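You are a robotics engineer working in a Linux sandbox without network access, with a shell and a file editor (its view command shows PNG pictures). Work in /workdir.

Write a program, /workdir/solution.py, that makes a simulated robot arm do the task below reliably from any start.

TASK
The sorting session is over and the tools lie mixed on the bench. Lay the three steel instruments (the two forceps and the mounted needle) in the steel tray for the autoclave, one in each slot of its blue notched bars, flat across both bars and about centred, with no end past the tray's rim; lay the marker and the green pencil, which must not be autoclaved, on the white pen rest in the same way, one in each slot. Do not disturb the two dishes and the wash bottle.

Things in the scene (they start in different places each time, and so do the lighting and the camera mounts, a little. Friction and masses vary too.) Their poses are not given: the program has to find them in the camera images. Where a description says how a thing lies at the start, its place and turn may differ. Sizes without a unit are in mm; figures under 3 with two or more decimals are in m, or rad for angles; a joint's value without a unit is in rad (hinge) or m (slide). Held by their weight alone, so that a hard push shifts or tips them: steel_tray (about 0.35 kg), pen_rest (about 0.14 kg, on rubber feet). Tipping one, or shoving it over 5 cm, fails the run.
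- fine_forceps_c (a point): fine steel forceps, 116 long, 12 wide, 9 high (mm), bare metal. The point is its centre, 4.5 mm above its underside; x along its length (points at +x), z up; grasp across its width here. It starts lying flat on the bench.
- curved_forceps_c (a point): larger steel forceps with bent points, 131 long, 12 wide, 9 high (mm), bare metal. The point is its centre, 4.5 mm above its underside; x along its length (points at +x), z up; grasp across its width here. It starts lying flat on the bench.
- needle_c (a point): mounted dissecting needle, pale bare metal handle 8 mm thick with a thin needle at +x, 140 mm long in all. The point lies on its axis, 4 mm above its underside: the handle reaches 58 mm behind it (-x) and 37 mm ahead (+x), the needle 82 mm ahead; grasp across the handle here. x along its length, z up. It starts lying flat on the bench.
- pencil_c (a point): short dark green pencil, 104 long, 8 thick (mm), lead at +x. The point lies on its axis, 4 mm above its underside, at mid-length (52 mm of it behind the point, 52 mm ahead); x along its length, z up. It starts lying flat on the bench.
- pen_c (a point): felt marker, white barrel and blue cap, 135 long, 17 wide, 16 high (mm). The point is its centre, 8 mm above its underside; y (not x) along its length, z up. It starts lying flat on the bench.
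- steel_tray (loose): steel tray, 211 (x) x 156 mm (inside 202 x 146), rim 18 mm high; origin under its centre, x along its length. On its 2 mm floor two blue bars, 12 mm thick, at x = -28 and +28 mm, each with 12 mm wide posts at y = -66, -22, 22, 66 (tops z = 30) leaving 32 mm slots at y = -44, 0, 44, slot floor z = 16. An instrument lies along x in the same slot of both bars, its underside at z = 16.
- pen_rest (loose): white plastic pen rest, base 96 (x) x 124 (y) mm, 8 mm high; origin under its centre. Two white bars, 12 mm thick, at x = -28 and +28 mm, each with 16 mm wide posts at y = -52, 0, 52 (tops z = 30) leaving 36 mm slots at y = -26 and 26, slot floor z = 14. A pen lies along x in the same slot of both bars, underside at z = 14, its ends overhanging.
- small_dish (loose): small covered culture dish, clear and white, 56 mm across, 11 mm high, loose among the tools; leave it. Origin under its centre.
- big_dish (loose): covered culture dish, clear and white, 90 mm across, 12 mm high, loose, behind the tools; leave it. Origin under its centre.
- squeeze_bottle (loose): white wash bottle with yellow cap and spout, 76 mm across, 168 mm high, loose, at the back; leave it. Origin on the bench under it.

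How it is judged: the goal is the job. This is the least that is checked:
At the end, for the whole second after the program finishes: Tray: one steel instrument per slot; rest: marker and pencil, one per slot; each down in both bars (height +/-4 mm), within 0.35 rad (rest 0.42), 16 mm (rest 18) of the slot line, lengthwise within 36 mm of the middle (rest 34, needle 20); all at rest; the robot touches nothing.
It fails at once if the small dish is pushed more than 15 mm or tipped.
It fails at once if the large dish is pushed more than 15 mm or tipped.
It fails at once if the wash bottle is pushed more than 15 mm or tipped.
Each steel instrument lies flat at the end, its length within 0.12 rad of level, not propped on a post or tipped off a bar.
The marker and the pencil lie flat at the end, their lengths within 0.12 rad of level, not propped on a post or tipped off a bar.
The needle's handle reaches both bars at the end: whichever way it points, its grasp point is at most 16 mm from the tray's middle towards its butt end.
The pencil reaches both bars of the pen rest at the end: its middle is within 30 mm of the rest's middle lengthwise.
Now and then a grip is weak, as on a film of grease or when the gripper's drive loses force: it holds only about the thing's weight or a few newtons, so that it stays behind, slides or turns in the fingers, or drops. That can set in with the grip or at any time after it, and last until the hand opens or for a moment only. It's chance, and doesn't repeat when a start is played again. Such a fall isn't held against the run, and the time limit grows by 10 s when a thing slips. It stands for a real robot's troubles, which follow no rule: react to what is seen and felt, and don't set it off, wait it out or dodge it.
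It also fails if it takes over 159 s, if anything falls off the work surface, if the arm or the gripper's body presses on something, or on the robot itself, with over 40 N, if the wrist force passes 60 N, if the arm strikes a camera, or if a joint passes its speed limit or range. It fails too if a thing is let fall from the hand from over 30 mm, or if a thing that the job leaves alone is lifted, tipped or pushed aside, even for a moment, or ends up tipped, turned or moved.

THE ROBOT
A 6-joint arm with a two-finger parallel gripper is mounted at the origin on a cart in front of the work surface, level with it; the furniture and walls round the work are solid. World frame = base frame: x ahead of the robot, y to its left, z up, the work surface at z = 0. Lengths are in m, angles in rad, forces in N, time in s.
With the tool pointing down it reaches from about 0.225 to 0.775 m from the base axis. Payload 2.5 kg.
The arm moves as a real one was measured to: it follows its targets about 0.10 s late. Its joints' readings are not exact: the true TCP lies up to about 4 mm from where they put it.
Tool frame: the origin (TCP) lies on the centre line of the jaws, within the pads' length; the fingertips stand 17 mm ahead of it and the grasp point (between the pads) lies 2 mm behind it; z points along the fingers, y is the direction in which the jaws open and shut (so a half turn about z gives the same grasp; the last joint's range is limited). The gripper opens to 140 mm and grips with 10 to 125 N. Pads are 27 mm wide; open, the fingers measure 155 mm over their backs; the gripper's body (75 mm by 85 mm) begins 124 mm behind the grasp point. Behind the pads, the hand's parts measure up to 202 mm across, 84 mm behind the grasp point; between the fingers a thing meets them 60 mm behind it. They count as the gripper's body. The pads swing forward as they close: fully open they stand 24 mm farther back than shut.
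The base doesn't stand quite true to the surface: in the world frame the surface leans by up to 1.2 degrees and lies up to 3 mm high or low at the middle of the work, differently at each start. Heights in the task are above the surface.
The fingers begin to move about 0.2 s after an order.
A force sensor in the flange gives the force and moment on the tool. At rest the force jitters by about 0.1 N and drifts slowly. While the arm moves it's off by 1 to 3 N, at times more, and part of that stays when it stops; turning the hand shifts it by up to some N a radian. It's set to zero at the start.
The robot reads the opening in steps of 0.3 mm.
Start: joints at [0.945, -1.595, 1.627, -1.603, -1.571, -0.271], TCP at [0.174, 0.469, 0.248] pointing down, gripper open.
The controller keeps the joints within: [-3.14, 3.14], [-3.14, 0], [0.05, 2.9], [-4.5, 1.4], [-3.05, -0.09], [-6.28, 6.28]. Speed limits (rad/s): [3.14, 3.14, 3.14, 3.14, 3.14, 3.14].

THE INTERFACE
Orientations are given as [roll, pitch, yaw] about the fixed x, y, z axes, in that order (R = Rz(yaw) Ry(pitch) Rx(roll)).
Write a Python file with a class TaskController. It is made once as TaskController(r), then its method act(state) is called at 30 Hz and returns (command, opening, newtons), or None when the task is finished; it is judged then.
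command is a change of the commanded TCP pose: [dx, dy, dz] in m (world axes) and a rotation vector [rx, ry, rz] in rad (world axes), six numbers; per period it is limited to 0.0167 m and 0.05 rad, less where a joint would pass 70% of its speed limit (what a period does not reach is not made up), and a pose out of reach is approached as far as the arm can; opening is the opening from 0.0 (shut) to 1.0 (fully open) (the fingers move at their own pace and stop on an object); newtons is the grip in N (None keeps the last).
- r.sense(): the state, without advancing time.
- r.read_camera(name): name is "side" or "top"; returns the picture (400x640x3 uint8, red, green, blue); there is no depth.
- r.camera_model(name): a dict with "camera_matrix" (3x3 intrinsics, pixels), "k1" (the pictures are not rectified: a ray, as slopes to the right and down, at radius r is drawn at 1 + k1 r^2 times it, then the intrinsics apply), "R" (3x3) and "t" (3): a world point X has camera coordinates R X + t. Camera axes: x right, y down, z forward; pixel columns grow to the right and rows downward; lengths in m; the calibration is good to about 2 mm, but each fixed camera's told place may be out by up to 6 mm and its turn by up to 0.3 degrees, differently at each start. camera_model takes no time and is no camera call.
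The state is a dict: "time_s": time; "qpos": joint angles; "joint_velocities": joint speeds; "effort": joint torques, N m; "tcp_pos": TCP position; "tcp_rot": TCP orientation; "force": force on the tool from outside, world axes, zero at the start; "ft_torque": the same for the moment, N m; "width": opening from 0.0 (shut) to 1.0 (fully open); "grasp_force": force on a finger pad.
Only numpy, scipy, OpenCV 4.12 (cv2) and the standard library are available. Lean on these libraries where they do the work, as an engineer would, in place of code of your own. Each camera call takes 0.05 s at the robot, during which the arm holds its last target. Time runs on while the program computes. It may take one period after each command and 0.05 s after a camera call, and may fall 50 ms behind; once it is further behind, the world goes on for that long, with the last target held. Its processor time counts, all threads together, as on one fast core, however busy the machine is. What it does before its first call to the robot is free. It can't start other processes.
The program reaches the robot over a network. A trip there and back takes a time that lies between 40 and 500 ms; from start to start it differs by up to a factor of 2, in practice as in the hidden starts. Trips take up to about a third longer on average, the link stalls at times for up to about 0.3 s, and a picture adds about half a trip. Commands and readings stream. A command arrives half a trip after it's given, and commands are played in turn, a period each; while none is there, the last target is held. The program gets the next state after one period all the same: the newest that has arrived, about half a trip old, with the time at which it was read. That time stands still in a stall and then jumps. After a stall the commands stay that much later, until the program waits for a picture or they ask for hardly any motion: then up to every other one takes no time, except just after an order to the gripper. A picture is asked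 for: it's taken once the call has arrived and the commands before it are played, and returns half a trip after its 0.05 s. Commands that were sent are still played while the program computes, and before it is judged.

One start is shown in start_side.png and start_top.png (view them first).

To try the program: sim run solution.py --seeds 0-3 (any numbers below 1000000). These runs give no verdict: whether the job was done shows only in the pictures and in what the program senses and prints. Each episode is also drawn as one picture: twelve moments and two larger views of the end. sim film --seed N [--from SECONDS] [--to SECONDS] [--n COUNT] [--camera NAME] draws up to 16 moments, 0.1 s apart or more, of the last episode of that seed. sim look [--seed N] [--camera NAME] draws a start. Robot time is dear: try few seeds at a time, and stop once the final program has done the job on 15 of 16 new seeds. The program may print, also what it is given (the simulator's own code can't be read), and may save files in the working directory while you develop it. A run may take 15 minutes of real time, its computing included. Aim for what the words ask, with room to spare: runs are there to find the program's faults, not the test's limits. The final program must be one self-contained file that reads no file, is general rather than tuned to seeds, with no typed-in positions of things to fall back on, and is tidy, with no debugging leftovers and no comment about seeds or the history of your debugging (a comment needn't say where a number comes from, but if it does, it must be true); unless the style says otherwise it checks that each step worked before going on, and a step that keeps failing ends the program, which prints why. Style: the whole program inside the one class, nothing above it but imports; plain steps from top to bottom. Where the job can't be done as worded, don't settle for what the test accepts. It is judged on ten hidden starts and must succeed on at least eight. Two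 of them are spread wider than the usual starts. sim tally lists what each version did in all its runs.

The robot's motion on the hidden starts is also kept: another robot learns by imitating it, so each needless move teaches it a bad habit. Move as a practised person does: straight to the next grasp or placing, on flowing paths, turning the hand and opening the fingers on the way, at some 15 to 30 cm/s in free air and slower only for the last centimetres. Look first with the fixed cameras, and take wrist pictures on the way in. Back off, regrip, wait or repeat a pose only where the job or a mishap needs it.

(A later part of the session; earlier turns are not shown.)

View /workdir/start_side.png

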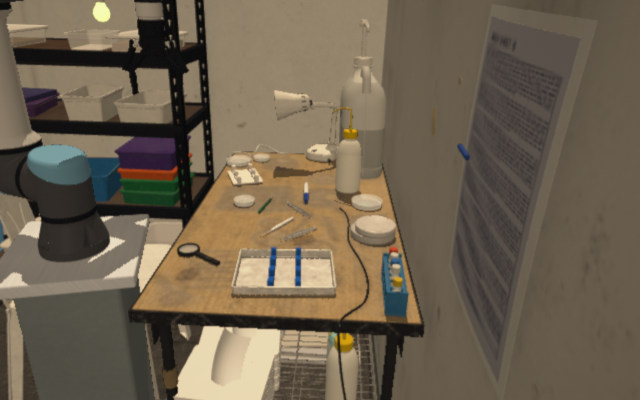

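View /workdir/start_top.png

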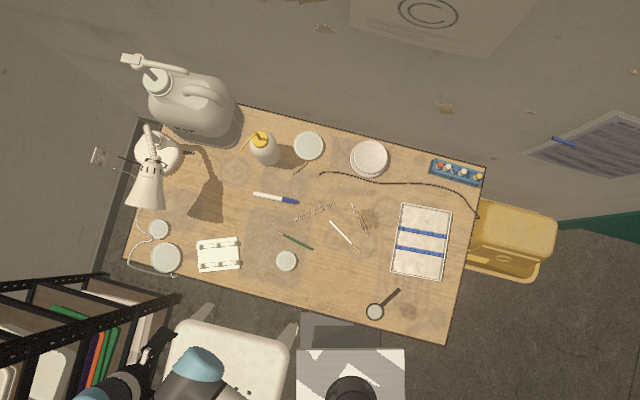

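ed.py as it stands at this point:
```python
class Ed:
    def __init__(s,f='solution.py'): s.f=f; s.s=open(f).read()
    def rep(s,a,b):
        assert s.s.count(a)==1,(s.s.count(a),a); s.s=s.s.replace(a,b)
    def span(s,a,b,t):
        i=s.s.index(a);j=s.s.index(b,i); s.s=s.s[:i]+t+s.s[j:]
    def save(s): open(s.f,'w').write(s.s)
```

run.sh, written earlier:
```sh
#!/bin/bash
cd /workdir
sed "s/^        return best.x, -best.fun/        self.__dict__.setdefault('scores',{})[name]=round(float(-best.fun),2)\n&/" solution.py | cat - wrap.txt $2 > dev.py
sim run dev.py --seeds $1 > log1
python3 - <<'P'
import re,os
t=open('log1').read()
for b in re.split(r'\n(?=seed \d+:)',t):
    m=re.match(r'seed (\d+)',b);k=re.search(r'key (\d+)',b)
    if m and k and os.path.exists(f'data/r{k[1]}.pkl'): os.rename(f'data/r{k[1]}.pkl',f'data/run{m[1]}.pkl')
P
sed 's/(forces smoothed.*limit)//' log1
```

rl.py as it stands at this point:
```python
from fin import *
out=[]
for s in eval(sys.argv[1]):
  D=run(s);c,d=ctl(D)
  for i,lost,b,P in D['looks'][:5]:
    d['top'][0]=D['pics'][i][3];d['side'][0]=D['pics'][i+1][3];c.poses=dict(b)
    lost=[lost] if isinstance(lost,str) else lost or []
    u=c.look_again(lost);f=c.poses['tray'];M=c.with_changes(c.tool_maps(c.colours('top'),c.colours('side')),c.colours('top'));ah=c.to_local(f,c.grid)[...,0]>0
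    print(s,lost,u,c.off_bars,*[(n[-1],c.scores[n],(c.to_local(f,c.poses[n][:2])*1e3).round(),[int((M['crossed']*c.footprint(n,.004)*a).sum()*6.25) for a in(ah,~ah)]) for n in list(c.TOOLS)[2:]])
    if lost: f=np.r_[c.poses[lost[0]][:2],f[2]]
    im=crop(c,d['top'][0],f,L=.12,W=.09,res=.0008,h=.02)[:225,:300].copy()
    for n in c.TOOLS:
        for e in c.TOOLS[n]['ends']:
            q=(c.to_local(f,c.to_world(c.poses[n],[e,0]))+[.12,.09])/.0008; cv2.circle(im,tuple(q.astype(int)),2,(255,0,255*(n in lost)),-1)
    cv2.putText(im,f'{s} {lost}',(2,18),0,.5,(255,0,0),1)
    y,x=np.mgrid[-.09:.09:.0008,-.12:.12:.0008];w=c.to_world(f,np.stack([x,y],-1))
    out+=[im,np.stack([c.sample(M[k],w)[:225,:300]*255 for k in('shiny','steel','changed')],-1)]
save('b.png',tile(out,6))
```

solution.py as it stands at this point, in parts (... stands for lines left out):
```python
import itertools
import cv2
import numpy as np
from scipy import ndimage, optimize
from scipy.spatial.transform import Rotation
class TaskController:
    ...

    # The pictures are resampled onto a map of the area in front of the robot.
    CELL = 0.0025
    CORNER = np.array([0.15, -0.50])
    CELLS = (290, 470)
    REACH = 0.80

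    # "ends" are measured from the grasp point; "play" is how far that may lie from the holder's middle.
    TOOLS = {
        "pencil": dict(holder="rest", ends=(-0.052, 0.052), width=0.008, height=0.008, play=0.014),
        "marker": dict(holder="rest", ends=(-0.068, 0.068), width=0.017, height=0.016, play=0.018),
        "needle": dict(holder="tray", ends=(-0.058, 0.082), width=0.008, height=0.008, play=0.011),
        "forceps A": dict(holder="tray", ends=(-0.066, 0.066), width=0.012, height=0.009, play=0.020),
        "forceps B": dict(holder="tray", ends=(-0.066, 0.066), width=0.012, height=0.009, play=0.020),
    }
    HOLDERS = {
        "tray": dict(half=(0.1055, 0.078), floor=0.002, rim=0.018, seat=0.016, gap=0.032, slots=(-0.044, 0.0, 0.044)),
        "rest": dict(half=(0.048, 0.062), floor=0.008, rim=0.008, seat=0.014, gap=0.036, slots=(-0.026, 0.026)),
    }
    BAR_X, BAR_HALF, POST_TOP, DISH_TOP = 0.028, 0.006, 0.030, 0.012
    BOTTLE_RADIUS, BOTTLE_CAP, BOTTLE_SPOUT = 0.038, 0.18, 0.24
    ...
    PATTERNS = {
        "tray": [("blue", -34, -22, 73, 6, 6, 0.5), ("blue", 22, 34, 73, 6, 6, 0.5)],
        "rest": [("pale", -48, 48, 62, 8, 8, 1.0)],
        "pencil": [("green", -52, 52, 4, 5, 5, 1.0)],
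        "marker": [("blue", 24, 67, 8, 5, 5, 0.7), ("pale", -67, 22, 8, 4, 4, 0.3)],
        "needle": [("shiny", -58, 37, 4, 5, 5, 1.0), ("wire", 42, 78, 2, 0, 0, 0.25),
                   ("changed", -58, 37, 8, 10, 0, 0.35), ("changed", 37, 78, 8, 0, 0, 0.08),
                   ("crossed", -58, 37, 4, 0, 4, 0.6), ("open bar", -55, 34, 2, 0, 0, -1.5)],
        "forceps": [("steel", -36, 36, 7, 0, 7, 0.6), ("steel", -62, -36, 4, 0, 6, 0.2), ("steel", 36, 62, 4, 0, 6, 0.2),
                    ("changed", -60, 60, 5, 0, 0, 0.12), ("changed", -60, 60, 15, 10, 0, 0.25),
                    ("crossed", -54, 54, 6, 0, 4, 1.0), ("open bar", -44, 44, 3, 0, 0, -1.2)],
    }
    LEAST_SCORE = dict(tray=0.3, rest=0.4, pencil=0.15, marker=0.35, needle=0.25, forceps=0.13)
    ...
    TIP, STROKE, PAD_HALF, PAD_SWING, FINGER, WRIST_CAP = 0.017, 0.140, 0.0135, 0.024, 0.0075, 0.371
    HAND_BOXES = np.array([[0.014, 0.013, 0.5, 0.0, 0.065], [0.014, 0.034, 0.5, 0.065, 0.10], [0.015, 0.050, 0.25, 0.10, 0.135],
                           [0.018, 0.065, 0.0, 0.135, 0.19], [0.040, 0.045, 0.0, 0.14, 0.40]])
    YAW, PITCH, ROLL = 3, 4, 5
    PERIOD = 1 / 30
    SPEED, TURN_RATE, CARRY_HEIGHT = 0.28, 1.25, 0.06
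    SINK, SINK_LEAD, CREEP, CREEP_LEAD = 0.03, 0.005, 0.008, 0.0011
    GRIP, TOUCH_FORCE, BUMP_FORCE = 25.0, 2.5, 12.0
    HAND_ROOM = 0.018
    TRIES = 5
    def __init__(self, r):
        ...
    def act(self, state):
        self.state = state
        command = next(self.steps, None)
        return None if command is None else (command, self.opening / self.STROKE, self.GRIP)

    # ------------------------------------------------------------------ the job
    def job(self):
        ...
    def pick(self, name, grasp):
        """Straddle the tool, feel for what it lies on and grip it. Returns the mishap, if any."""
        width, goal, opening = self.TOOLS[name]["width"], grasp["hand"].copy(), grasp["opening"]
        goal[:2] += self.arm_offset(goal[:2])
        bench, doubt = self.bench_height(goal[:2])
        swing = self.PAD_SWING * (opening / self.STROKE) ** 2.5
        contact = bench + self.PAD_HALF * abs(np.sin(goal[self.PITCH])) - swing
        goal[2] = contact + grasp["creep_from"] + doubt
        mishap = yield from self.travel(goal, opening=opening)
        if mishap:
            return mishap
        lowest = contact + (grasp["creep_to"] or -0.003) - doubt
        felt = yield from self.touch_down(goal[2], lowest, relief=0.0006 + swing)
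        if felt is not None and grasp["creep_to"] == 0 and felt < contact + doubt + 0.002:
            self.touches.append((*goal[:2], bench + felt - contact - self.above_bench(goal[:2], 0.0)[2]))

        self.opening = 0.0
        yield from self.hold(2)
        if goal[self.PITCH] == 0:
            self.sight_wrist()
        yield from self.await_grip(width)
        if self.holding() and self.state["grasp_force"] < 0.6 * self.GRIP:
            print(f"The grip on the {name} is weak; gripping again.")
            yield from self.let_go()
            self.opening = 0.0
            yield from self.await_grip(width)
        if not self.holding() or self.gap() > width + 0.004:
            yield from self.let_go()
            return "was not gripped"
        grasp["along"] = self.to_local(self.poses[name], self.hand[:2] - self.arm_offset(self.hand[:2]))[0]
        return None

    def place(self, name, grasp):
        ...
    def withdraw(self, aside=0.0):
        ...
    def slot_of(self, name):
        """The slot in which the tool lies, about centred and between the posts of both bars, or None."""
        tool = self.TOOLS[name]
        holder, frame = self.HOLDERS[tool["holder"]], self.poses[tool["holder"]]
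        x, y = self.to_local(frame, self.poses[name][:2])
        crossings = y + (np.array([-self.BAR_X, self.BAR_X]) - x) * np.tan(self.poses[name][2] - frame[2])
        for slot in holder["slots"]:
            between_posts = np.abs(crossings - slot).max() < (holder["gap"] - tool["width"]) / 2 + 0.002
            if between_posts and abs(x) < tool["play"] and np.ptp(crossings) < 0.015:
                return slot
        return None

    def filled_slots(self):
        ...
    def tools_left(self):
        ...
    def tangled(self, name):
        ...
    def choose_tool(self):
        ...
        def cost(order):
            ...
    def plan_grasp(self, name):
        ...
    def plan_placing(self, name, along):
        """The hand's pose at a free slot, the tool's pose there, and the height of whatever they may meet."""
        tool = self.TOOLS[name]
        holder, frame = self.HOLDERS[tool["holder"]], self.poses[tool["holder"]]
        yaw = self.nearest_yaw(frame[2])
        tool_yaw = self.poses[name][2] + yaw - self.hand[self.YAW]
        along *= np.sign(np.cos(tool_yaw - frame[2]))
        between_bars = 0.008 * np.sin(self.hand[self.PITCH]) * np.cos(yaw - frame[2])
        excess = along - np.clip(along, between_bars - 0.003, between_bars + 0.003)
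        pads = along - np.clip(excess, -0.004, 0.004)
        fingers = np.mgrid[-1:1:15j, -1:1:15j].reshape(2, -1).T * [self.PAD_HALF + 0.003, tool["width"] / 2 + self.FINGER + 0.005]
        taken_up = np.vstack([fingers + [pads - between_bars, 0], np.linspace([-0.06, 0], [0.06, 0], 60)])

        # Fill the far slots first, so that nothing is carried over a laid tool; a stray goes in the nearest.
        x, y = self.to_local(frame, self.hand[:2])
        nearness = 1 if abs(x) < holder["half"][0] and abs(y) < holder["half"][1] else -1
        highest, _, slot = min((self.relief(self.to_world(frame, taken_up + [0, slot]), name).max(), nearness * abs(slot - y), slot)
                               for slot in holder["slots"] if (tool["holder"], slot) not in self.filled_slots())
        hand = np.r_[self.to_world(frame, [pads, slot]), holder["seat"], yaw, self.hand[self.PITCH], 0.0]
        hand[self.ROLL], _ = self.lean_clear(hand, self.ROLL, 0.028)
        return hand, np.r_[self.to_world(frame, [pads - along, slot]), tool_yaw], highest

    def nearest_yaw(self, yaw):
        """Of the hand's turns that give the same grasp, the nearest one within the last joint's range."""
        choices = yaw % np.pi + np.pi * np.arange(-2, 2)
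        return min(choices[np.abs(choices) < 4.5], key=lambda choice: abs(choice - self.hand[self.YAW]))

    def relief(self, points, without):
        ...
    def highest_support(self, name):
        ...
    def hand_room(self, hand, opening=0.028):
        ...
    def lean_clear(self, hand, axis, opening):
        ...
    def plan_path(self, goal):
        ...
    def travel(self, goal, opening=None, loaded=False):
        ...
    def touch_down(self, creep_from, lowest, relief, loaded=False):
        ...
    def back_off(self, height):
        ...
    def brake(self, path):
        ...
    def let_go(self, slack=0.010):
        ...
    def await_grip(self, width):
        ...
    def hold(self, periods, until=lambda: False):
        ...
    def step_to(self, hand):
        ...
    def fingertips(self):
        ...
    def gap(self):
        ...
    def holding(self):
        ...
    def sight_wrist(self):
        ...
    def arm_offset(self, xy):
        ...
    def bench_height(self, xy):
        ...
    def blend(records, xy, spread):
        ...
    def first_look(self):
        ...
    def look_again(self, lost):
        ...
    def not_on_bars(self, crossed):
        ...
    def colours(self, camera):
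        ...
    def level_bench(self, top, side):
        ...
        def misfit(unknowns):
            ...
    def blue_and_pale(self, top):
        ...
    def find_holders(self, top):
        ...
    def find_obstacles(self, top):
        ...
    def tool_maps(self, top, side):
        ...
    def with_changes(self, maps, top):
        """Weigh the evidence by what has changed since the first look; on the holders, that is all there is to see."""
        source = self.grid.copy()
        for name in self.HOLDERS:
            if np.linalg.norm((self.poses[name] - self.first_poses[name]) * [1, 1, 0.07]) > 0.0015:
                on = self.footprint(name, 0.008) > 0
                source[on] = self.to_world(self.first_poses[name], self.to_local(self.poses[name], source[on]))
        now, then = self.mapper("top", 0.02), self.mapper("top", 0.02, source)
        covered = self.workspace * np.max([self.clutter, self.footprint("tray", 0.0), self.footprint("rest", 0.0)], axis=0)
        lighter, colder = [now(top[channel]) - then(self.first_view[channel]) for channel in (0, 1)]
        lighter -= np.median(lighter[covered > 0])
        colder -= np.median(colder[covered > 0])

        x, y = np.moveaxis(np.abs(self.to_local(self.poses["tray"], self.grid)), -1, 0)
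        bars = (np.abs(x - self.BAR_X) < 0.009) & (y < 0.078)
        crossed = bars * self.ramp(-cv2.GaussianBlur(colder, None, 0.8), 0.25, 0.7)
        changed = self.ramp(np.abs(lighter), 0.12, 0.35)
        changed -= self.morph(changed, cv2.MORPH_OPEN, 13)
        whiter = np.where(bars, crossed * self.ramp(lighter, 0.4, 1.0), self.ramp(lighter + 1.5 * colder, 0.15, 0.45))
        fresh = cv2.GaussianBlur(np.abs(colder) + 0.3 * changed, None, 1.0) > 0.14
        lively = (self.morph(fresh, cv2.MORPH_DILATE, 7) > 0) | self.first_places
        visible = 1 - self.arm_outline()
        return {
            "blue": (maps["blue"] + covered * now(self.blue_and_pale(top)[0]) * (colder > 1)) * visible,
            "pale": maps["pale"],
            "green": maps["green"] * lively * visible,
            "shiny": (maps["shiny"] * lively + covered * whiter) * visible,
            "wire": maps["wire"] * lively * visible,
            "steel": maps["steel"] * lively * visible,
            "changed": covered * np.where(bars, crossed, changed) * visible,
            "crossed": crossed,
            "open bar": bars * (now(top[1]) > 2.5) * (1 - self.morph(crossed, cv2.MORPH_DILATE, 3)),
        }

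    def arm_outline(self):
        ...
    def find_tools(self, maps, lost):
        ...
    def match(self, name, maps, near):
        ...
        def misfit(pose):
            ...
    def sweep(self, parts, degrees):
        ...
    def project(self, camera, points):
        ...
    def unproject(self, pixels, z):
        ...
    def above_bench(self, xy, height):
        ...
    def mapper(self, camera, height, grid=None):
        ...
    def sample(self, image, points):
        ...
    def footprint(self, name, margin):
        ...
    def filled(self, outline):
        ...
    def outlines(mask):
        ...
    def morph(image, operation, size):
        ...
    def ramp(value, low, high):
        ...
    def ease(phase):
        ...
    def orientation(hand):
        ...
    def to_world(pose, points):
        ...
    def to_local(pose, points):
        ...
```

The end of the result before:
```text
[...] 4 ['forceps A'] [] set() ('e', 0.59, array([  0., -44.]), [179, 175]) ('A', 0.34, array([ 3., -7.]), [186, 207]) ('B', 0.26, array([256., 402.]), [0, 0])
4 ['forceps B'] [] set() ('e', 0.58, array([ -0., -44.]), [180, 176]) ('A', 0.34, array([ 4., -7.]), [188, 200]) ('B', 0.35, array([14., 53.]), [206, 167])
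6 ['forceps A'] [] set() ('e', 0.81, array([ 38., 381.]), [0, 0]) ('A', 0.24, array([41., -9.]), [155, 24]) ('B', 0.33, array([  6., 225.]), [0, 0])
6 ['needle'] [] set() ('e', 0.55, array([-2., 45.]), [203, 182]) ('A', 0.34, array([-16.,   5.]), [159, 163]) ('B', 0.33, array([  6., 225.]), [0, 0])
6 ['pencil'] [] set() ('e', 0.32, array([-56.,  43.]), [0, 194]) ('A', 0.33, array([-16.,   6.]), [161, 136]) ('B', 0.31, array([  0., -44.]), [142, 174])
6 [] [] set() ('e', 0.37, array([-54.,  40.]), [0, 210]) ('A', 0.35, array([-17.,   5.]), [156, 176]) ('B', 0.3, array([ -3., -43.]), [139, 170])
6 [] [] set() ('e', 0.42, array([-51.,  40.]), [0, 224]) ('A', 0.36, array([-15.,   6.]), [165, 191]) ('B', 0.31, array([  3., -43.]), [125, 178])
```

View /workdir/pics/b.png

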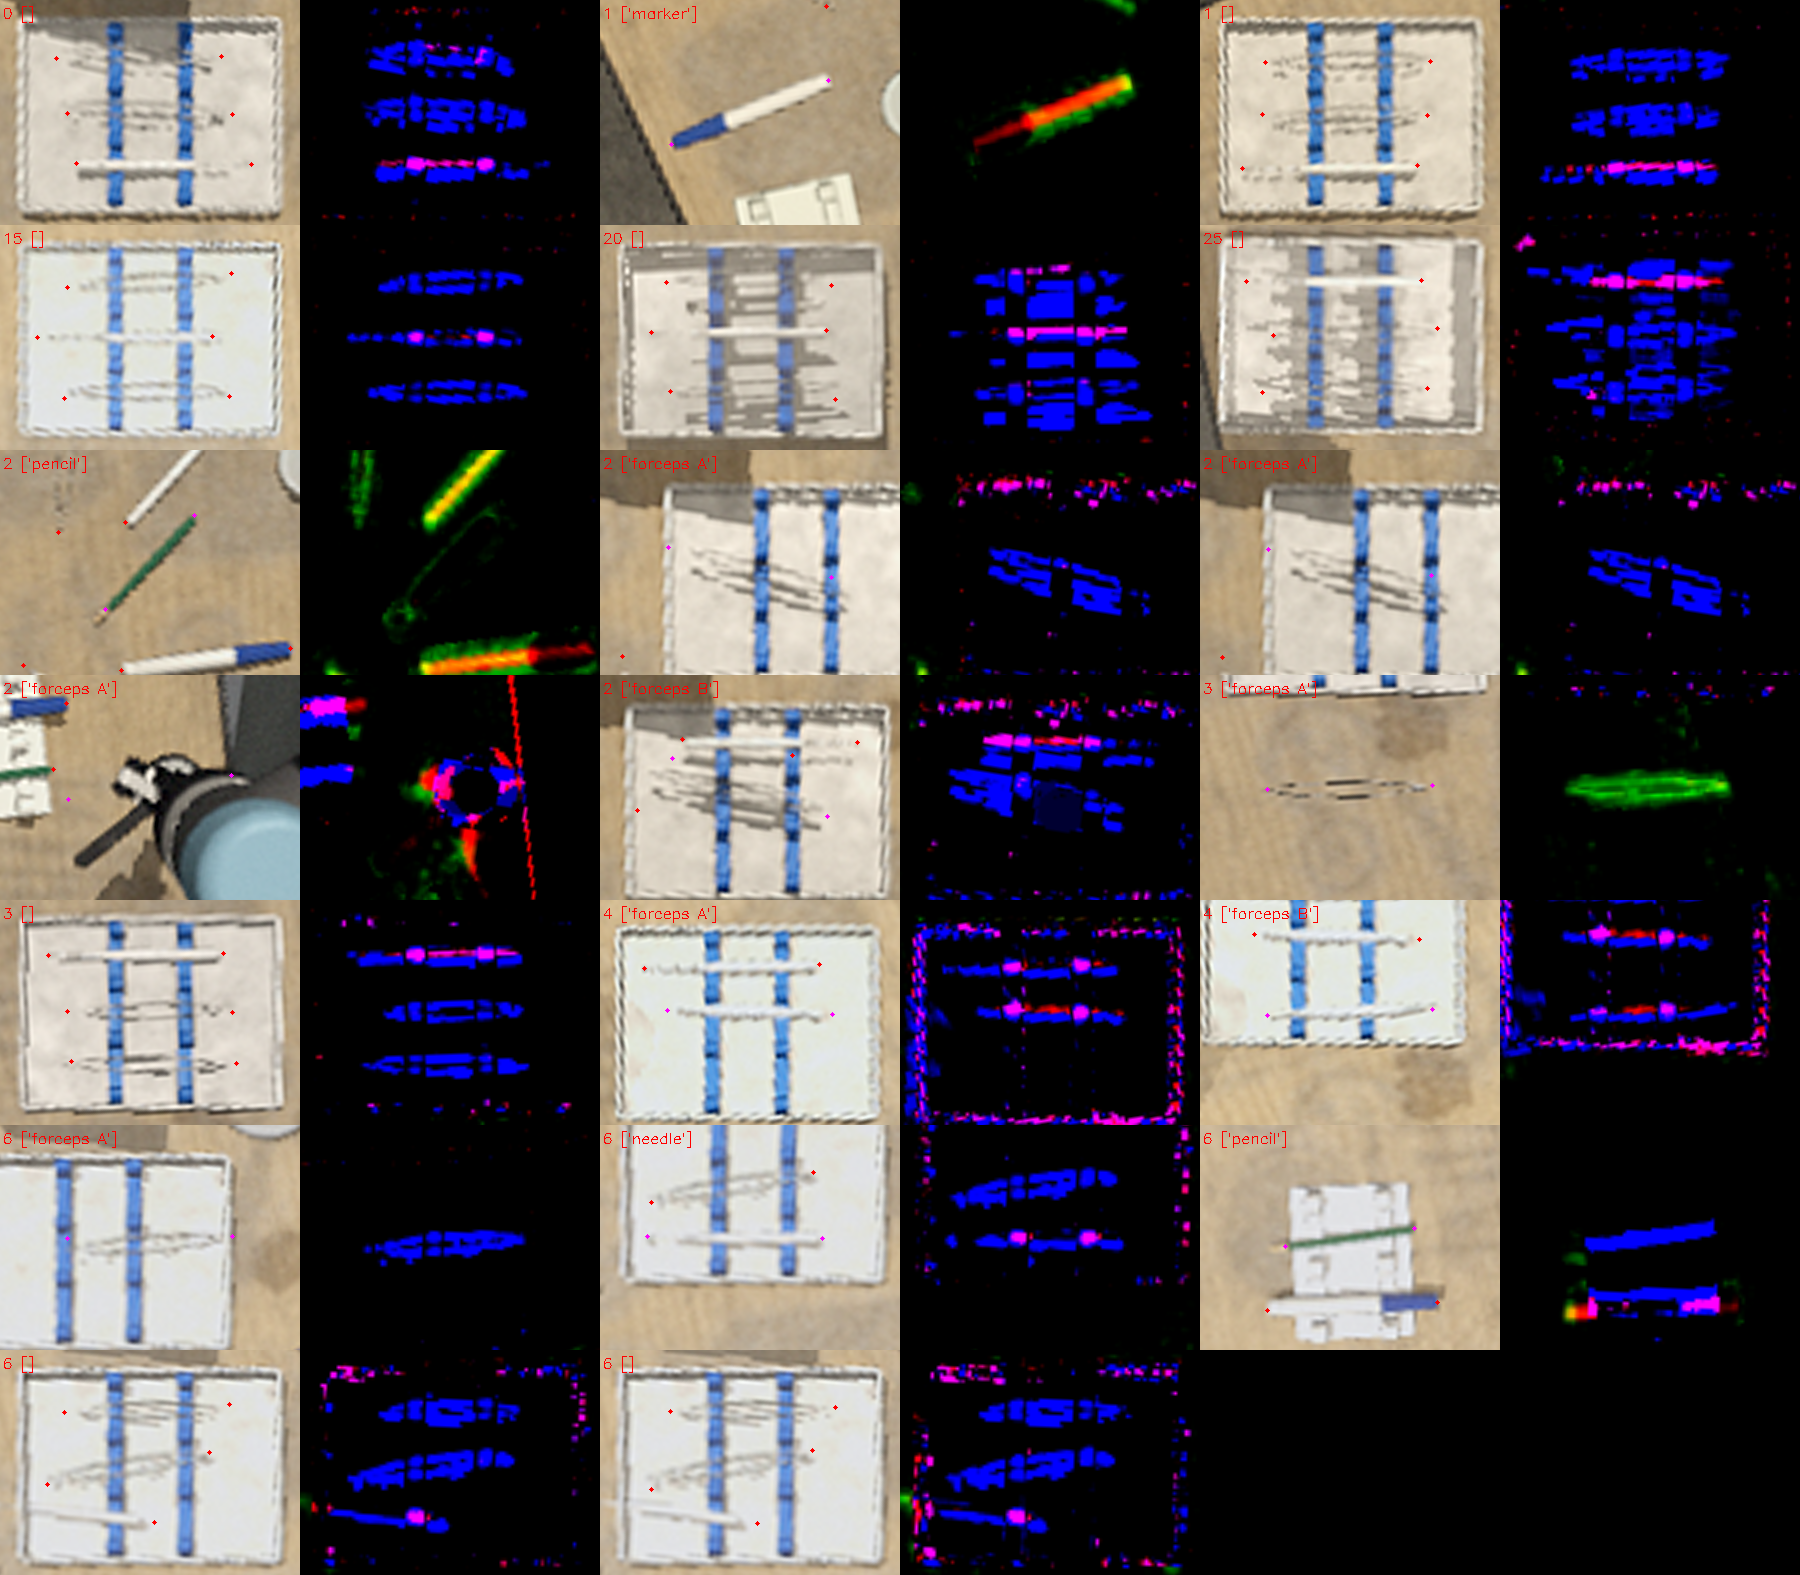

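```bash
cd /workdir; export OMP_NUM_THREADS=1; python3 - <<'E'
from ed import *
e=Ed()
e.rep('(1 - self.morph(crossed, cv2.MORPH_DILATE, 3))','self.ramp(self.morph(crossed, cv2.MORPH_DILATE, 5), 0.7, 0.2)')
e.span('    # "ends" are','    HOLDERS','''    # "ends" are measured from the grasp point; "play" is how far behind and ahead of the holder's middle that may lie.
    TOOLS = {
        "pencil": dict(holder="rest", ends=(-0.052, 0.052), width=0.008, height=0.008, play=(-0.014, 0.014)),
        "marker": dict(holder="rest", ends=(-0.068, 0.068), width=0.017, height=0.016, play=(-0.016, 0.016)),
        "needle": dict(holder="tray", ends=(-0.058, 0.082), width=0.008, height=0.008, play=(-0.009, 0.014)),
        "forceps A": dict(holder="tray", ends=(-0.066, 0.066), width=0.012, height=0.009, play=(-0.018, 0.018)),
        "forceps B": dict(holder="tray", ends=(-0.066, 0.066), width=0.012, height=0.009, play=(-0.018, 0.018)),
    }
''')
e.span('        crossings = y +','        return None\n\n    def filled_slots','''        turn = self.poses[name][2] - frame[2]
        centred = tool["play"][0] < x * np.sign(np.cos(turn)) < tool["play"][1] and abs(np.tan(turn)) < 0.25
        crossings = y + (np.array([-self.BAR_X, self.BAR_X]) - x) * np.tan(turn)
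        for slot in holder["slots"]:
            if centred and np.abs(crossings - slot).max() < (holder["gap"] - tool["width"]) / 2 + 0.0025:
                return slot
''')
e.span('        # Fill the far slots','    def nearest_yaw','''        # A slot where the hand must lean is for the thin round tools, which do not topple when let go.
        # Otherwise the far slots come first, so that nothing is carried over a laid tool; a stray goes in the nearest.
        x, y = self.to_local(frame, self.hand[:2])
        stray = abs(x) < holder["half"][0] and abs(y) < holder["half"][1]
        options = []
        for slot in holder["slots"]:
            if (tool["holder"], slot) not in self.filled_slots():
                hand = np.r_[self.to_world(frame, [pads, slot]), holder["seat"], yaw, self.hand[self.PITCH], 0.0]
                hand[self.ROLL], _ = self.lean_clear(hand, self.ROLL, 0.028)
                highest = self.relief(self.to_world(frame, taken_up + [0, slot]), name).max()
                lean = abs(hand[self.ROLL]) * (-1 if name in ("needle", "pencil") else 1)
                options.append((highest, lean, abs(slot - y) * (1 if stray else -1), slot, hand))
        highest, _, _, slot, hand = min(options)
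        return hand, np.r_[self.to_world(frame, [pads - along, slot]), tool_yaw], highest

''')
e.save()
e=Ed('rl.py');e.rep("c.poses=dict(b)","c.poses=dict(b);c.hand=D['pics'][i][2]");e.save()
E
python3 rl.py '[15,2]'; ./run.sh 5-6 inj.txt; ./run.sh 2-2 inj.txt; python3 rl.py '[5,6,2]' >/dev/null
```

View /workdir/pics/b.png

```text
15 [] [] set() ('e', 0.52, array([-8., -1.]), [191, 165]) ('A', 0.22, array([-3., 45.]), [121, 82]) ('B', 0.26, array([ -0., -45.]), [96, 150])
2 ['pencil'] [] set() ('e', 0.87, array([-52., 143.]), [0, 0]) ('A', 0.44, array([-124.,  344.]), [0, 0]) ('B', 0.28, array([-142.,  127.]), [0, 0])
2 ['forceps A'] [] set() ('e', 0.88, array([-52., 143.]), [0, 0]) ('A', 0.2, array([-36., -13.]), [16, 77]) ('B', 0.27, array([-142.,  127.]), [0, 0])
2 ['forceps A'] [] set() ('e', 0.88, array([-52., 143.]), [0, 0]) ('A', 0.19, array([-36., -13.]), [11, 88]) ('B', 0.27, array([-142.,  128.]), [0, 0])
2 ['forceps A'] ['forceps A'] set() ('e', 0.94, array([ -2., -47.]), [165, 204]) ('A', 0.09, array([143., 421.]), [0, 0]) ('B', 0.34, array([-9., -5.]), [167, 249])
2 ['forceps B'] [] set() ('e', 0.94, array([ -2., -47.]), [165, 204]) ('A', 0.28, array([-34., -13.]), [56, 235]) ('B', 0.18, array([ -5., -11.]), [164, 170])
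seed 5: ran (70.48 s, 2.77 s of it while the program computed)
  peaks : {'wrist_N': 17.8, 'joint_speed': 0.6}
  printed:
    key 815128
    6.7 pick needle [421.9  66.1] p0 op36 fl0 creep 8.4/21.0 2.0s gap 5.7 F27 al-0 sight [array([ 1. , -0.3])]
    10.5   place creep 3.0/8.1 1.4s roll0 err [ 0. -0. -0.]
    13.6 pick forceps A [579.6  41.7] p0 op28 fl0 creep 2.8/8.6 0.8s gap 10.1 F27 al-0 sight [array([0.8, 1. ])]
    15.2   place  roll0 err [-0.1  0.1  0.1]
    The forceps A slipped from the fingers; looking again.
         needle 0.6 at [ 1.4 45.1] meant [ 0.  43.6] -1.7 0.044
         forceps A 0.22 at [-20.2 -42. ] meant [ 0.  -0.4] 11.8 None
         set() holders moved [array([-0. , -0.4,  0. ]), array([ 0., -0., -0.])]
    23.3 pick forceps A [469.8 -82.9] p0 op20 fl25 creep none/16.5 3.5s gap 9.8 F26 al-20 sight [array([1.3, 0.4])]
    28.7   place creep 17.3/34.3 3.9s roll0 err [-0.  0.  0.]
         forceps A 0.22 at [ -7.4 -45.4] meant [ -3.7 -44.1] -2.4 -0.044
         set() holders moved [array([ 0.2, -0.5, -0.1]), array([ 0., -0., -0.])]
    33.7 pick pencil [470.8  45.6] p0 op24 fl0 creep 1.8/6.5 0.6s gap 6.0 F26 al0 sight [array([ 1.4, -0. ])]
    35.4   place  roll0 err [-0.  -4.3  1.4]
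    The pencil slipped from the fingers; looking again.
         pencil 0.63 at [-16.4  92.1] meant [ -0.  -25.9] -3.8 None
         forceps B 0.21 at [ -46.3 -234.3] meant [ -46.1 -233.2] 84.2 None
         set() holders moved [array([ 0.2, -0.6, -0.1]), array([0., 0., 0.])]
    40.4 pick pencil [450.4 168.4] p0 op24 fl0 creep 2.1/7.5 0.7s gap 6.0 F26 al-0 sight [array([0.2, 1.2])]
    43.1   place creep 2.2/5.8 1.0s roll0 err [-0.  0.  0.]
    46.0 pick marker [604.4 175.5] p0 op33 fl0 creep 2.8/8.1 0.8s gap 13.9 F25 al0 sight [array([-0.1,  1.3])]
    49.2   place creep 1.5/4.8 1.2s roll0 err [-0.  0.  0.]
    52.6 pick forceps B [533.1 108.5] p0 op28 fl0 creep 2.1/7.0 0.8s gap 10.1 F27 al-0 sight [array([0.6, 0.9])]
    54.6   place  roll0 err [ 3.4 11.3  8.8]
    The forceps B slipped from the fingers; looking again.
         pencil 0.51 at [ -1.6 -24.9] meant [ -0.1 -26. ] -0.6 -0.026
         forceps B 0.27 at [-36.8 -98.9] meant [-0. -0.] 32.7 None
         set() holders moved [array([ 0.2, -0.6, -0.1]), array([-0.1,  0.1, -0.2])]
    62.4 pick forceps B [525.6 -18.2] p0 op24 fl19 creep none/13.0 2.9s gap 10.5 F26 al16 sight [array([1.2, 0.7])]
    66.9   place creep 12.9/31.2 2.8s roll0 err [-0. -0.  0.]
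         forceps B 0.19 at [8.4 2.7] meant [4.  0.2] 5.1 0.0
         set() holders moved [array([ 0.2, -0.3, -0.1]), array([-0.1,  0.1, -0.2])]
    All five tools are seen in their slots.
seed 6: ran (92.02 s, 3.48 s of it while the program computed)
  peaks : {'wrist_N': 19.19, 'joint_speed': 0.46}
  printed:
    key 567023
    5.1 pick forceps A [441.3 191. ] p0 op40 fl0 creep 3.5/21.0 0.9s gap 10.1 F27 al-2 sight [array([0.4, 2.5])]
    6.9   place  roll0 err [-0.2 -0.1 -0.1]
    The forceps A slipped from the fingers; looking again.
         forceps A 0.35 at [ 5.7 -3.3] meant [0.1 0.5] -8.4 0.0
         set() holders moved [array([0.1, 0.5, 0. ]), array([0., 0., 0.])]
    12.2 pick marker [414.7 305.1] p0 op33 fl0 creep 1.7/7.8 0.7s gap 13.6 F25 al0 sight [array([0.3, 1.9])]
    15.1   place  roll0 err [-0.3  4.   7.8]
    The marker slipped from the fingers; looking again.
         marker 0.61 at [-38.7  11.2] meant [  0. -26.] -2.3 None
         set() holders moved [array([0.1, 0.4, 0. ]), array([-0. , -0. ,  0.1])]
    25.1 pick marker [ 418.  -241.3] p0 op41 fl29 creep none/27.0 5.8s gap 13.0 F27 al24 sight [array([0.2, 5.9])]
    29.0   place creep 10.4/41.5 2.4s roll0 err [ 0.  -0.1  0. ]
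         marker 0.55 at [ -3.  -24.1] meant [  2.2 -20.2] 6.7 -0.026
         set() holders moved [array([0.1, 0.4, 0. ]), array([-0. , -6. ,  3.6])]
    34.9 pick needle [491.4  26.4] p0 op24 fl0 creep 4.0/8.8 1.1s gap 5.7 F26 al-0 sight [array([0.5, 2.3])]
    38.8   place creep 2.5/7.3 1.2s roll18 err [0. 0. 0.]
    41.9 pick forceps B [530.3 180.5] p0 op28 fl0 creep 2.3/7.2 0.7s gap 10.1 F27 al0 sight [array([0.1, 2. ])]
    43.3   place  roll0 err [-0.3 -0.2 -0.1]
    The forceps B slipped from the fingers; looking again.
         forceps B 0.2 at [-9.2 94.6] meant [-0.  44.1] -6.7 None
         set() holders moved [array([ 0.1,  0.5, -0. ]), array([-0. , -6. ,  3.6])]
    53.3 pick forceps B [563.4 307. ] p0 op20 fl18 creep 20.1/26.0 4.6s gap 8.2 F25 al-12 sight [array([-0.6,  1. ])]
    58.1   place creep 15.5/18.5 3.3s roll0 err [-0.  0.  0.]
    61.5 pick pencil [613.8 205.9] p0 op24 fl0 creep 2.3/7.1 0.8s gap 6.0 F26 al0 sight [array([-1.3,  1.5])]
    64.0   place  roll0 err [-0.2  0.2  0.3]
    The pencil slipped from the fingers; looking again.
         pencil 0.58 at [13.1 80.1] meant [-0. 26.] -4.4 None
         needle 0.72 at [  1.5 -44.7] meant [ -0.5 -44.8] -0.4 -0.044
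         forceps B 0.32 at [17.  43.5] meant [ 3.9 44.1] -6.6 0.044
         set() holders moved [array([ 0.1,  0.6, -0.1]), array([ 0. , -6. ,  3.6])]
    74.4 pick pencil [ 494.8 -185.2] p0 op16 fl30 creep 27.3/39.6 6.0s gap 0.0 F0 al0 sight [array([-0.3,  4.6])]
    The pencil was not gripped; looking again.
         pencil 0.56 at [13.  78.1] meant [13.1 80.1] -3.5 None
         set() holders moved [array([ 0.1,  0.6, -0.1]), array([ 0. , -6.1,  3.6])]
    85.9 pick pencil [ 494.8 -185.3] p0 op16 fl30 creep 34.7/39.6 7.1s gap 6.3 F26 al-0 sight [array([-0.6,  4.6])]
    88.5   place creep 2.0/4.5 0.9s roll0 err [-0.  0.  0.]
         pencil 0.43 at [-0.2 24.5] meant [-0.  26.1] -0.4 0.026
         set() holders moved [array([ 0.1,  0.6, -0.1]), array([ 0. , -6.1,  3.6])]
    All five tools are seen in their slots.
seed 5 drawn, picture: /workdir/pics/film_53_5.png
seed 6 drawn, picture: /workdir/pics/film_53_6.png
2 run
seed 2: ran (38.87 s, 1.56 s of it while the program computed)
  peaks : {'wrist_N': 21.31, 'joint_speed': 0.49}
  printed:
    key 751442
    6.8 pick forceps B [616.6 184.1] p0 op40 fl0 creep 8.7/21.0 2.0s gap 10.1 F27 al1 sight [array([-6.2, -0.1])]
    10.6   place creep 3.8/7.9 1.3s roll0 err [0. 0. 0.]
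    13.3 pick needle [525.2 183.7] p0 op24 fl0 creep 2.0/7.4 0.6s gap 5.7 F26 al1 sight [array([-4.5, -0.6])]
    16.1   place creep 2.4/6.4 0.9s roll0 err [ 0. -0. -0.]
    19.0 pick pencil [527.9 105.5] p0 op24 fl0 creep 1.9/7.0 0.7s gap 6.0 F26 al0 sight [array([-4.1,  0.1])]
    20.7   place  roll0 err [-0.1  0.1  3.4]
    The pencil slipped from the fingers; looking again.
         pencil 0.68 at [-10.6 -21.7] meant [-0.  26.1] 11.7 -0.026
         needle 0.78 at [ 1.8 -2.4] meant [-0.  -0.2] -0.6 0.0
         forceps B 0.22 at [ -5.2 -41.3] meant [ -0.1 -44.2] -7.2 -0.044
         set() holders moved [array([-0. , -0.2,  0.1]), array([-0.1,  0.1,  0.1])]
    25.4 pick marker [475.2  37.7] p0 op33 fl0 creep 2.1/7.1 0.6s gap 13.6 F25 al0 sight [array([-3.3, -0.1])]
    28.8   place creep 2.4/6.2 1.5s roll0 err [ 0. -0.  0.]
    31.9 pick forceps A [563.7 -26.5] p0 op28 fl0 creep 2.1/7.6 1.0s gap 10.1 F27 al-0 sight [array([-4.6,  0.7])]
    35.5   place creep 2.7/5.6 1.1s roll0 err [0. 0. 0.]
         marker 0.71 at [ 1.9 27.2] meant [ 0.3 26. ] 0.3 0.026
         forceps A 0.21 at [-2.1 42.6] meant [-0. 44.] -0.6 0.044
         set() holders moved [array([-0. , -0.2,  0.1]), array([ 0.2, -0. ,  0.3])]
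    All five tools are seen in their slots.
seed 2 drawn, picture: /workdir/pics/film_54_2.png
1 run
```

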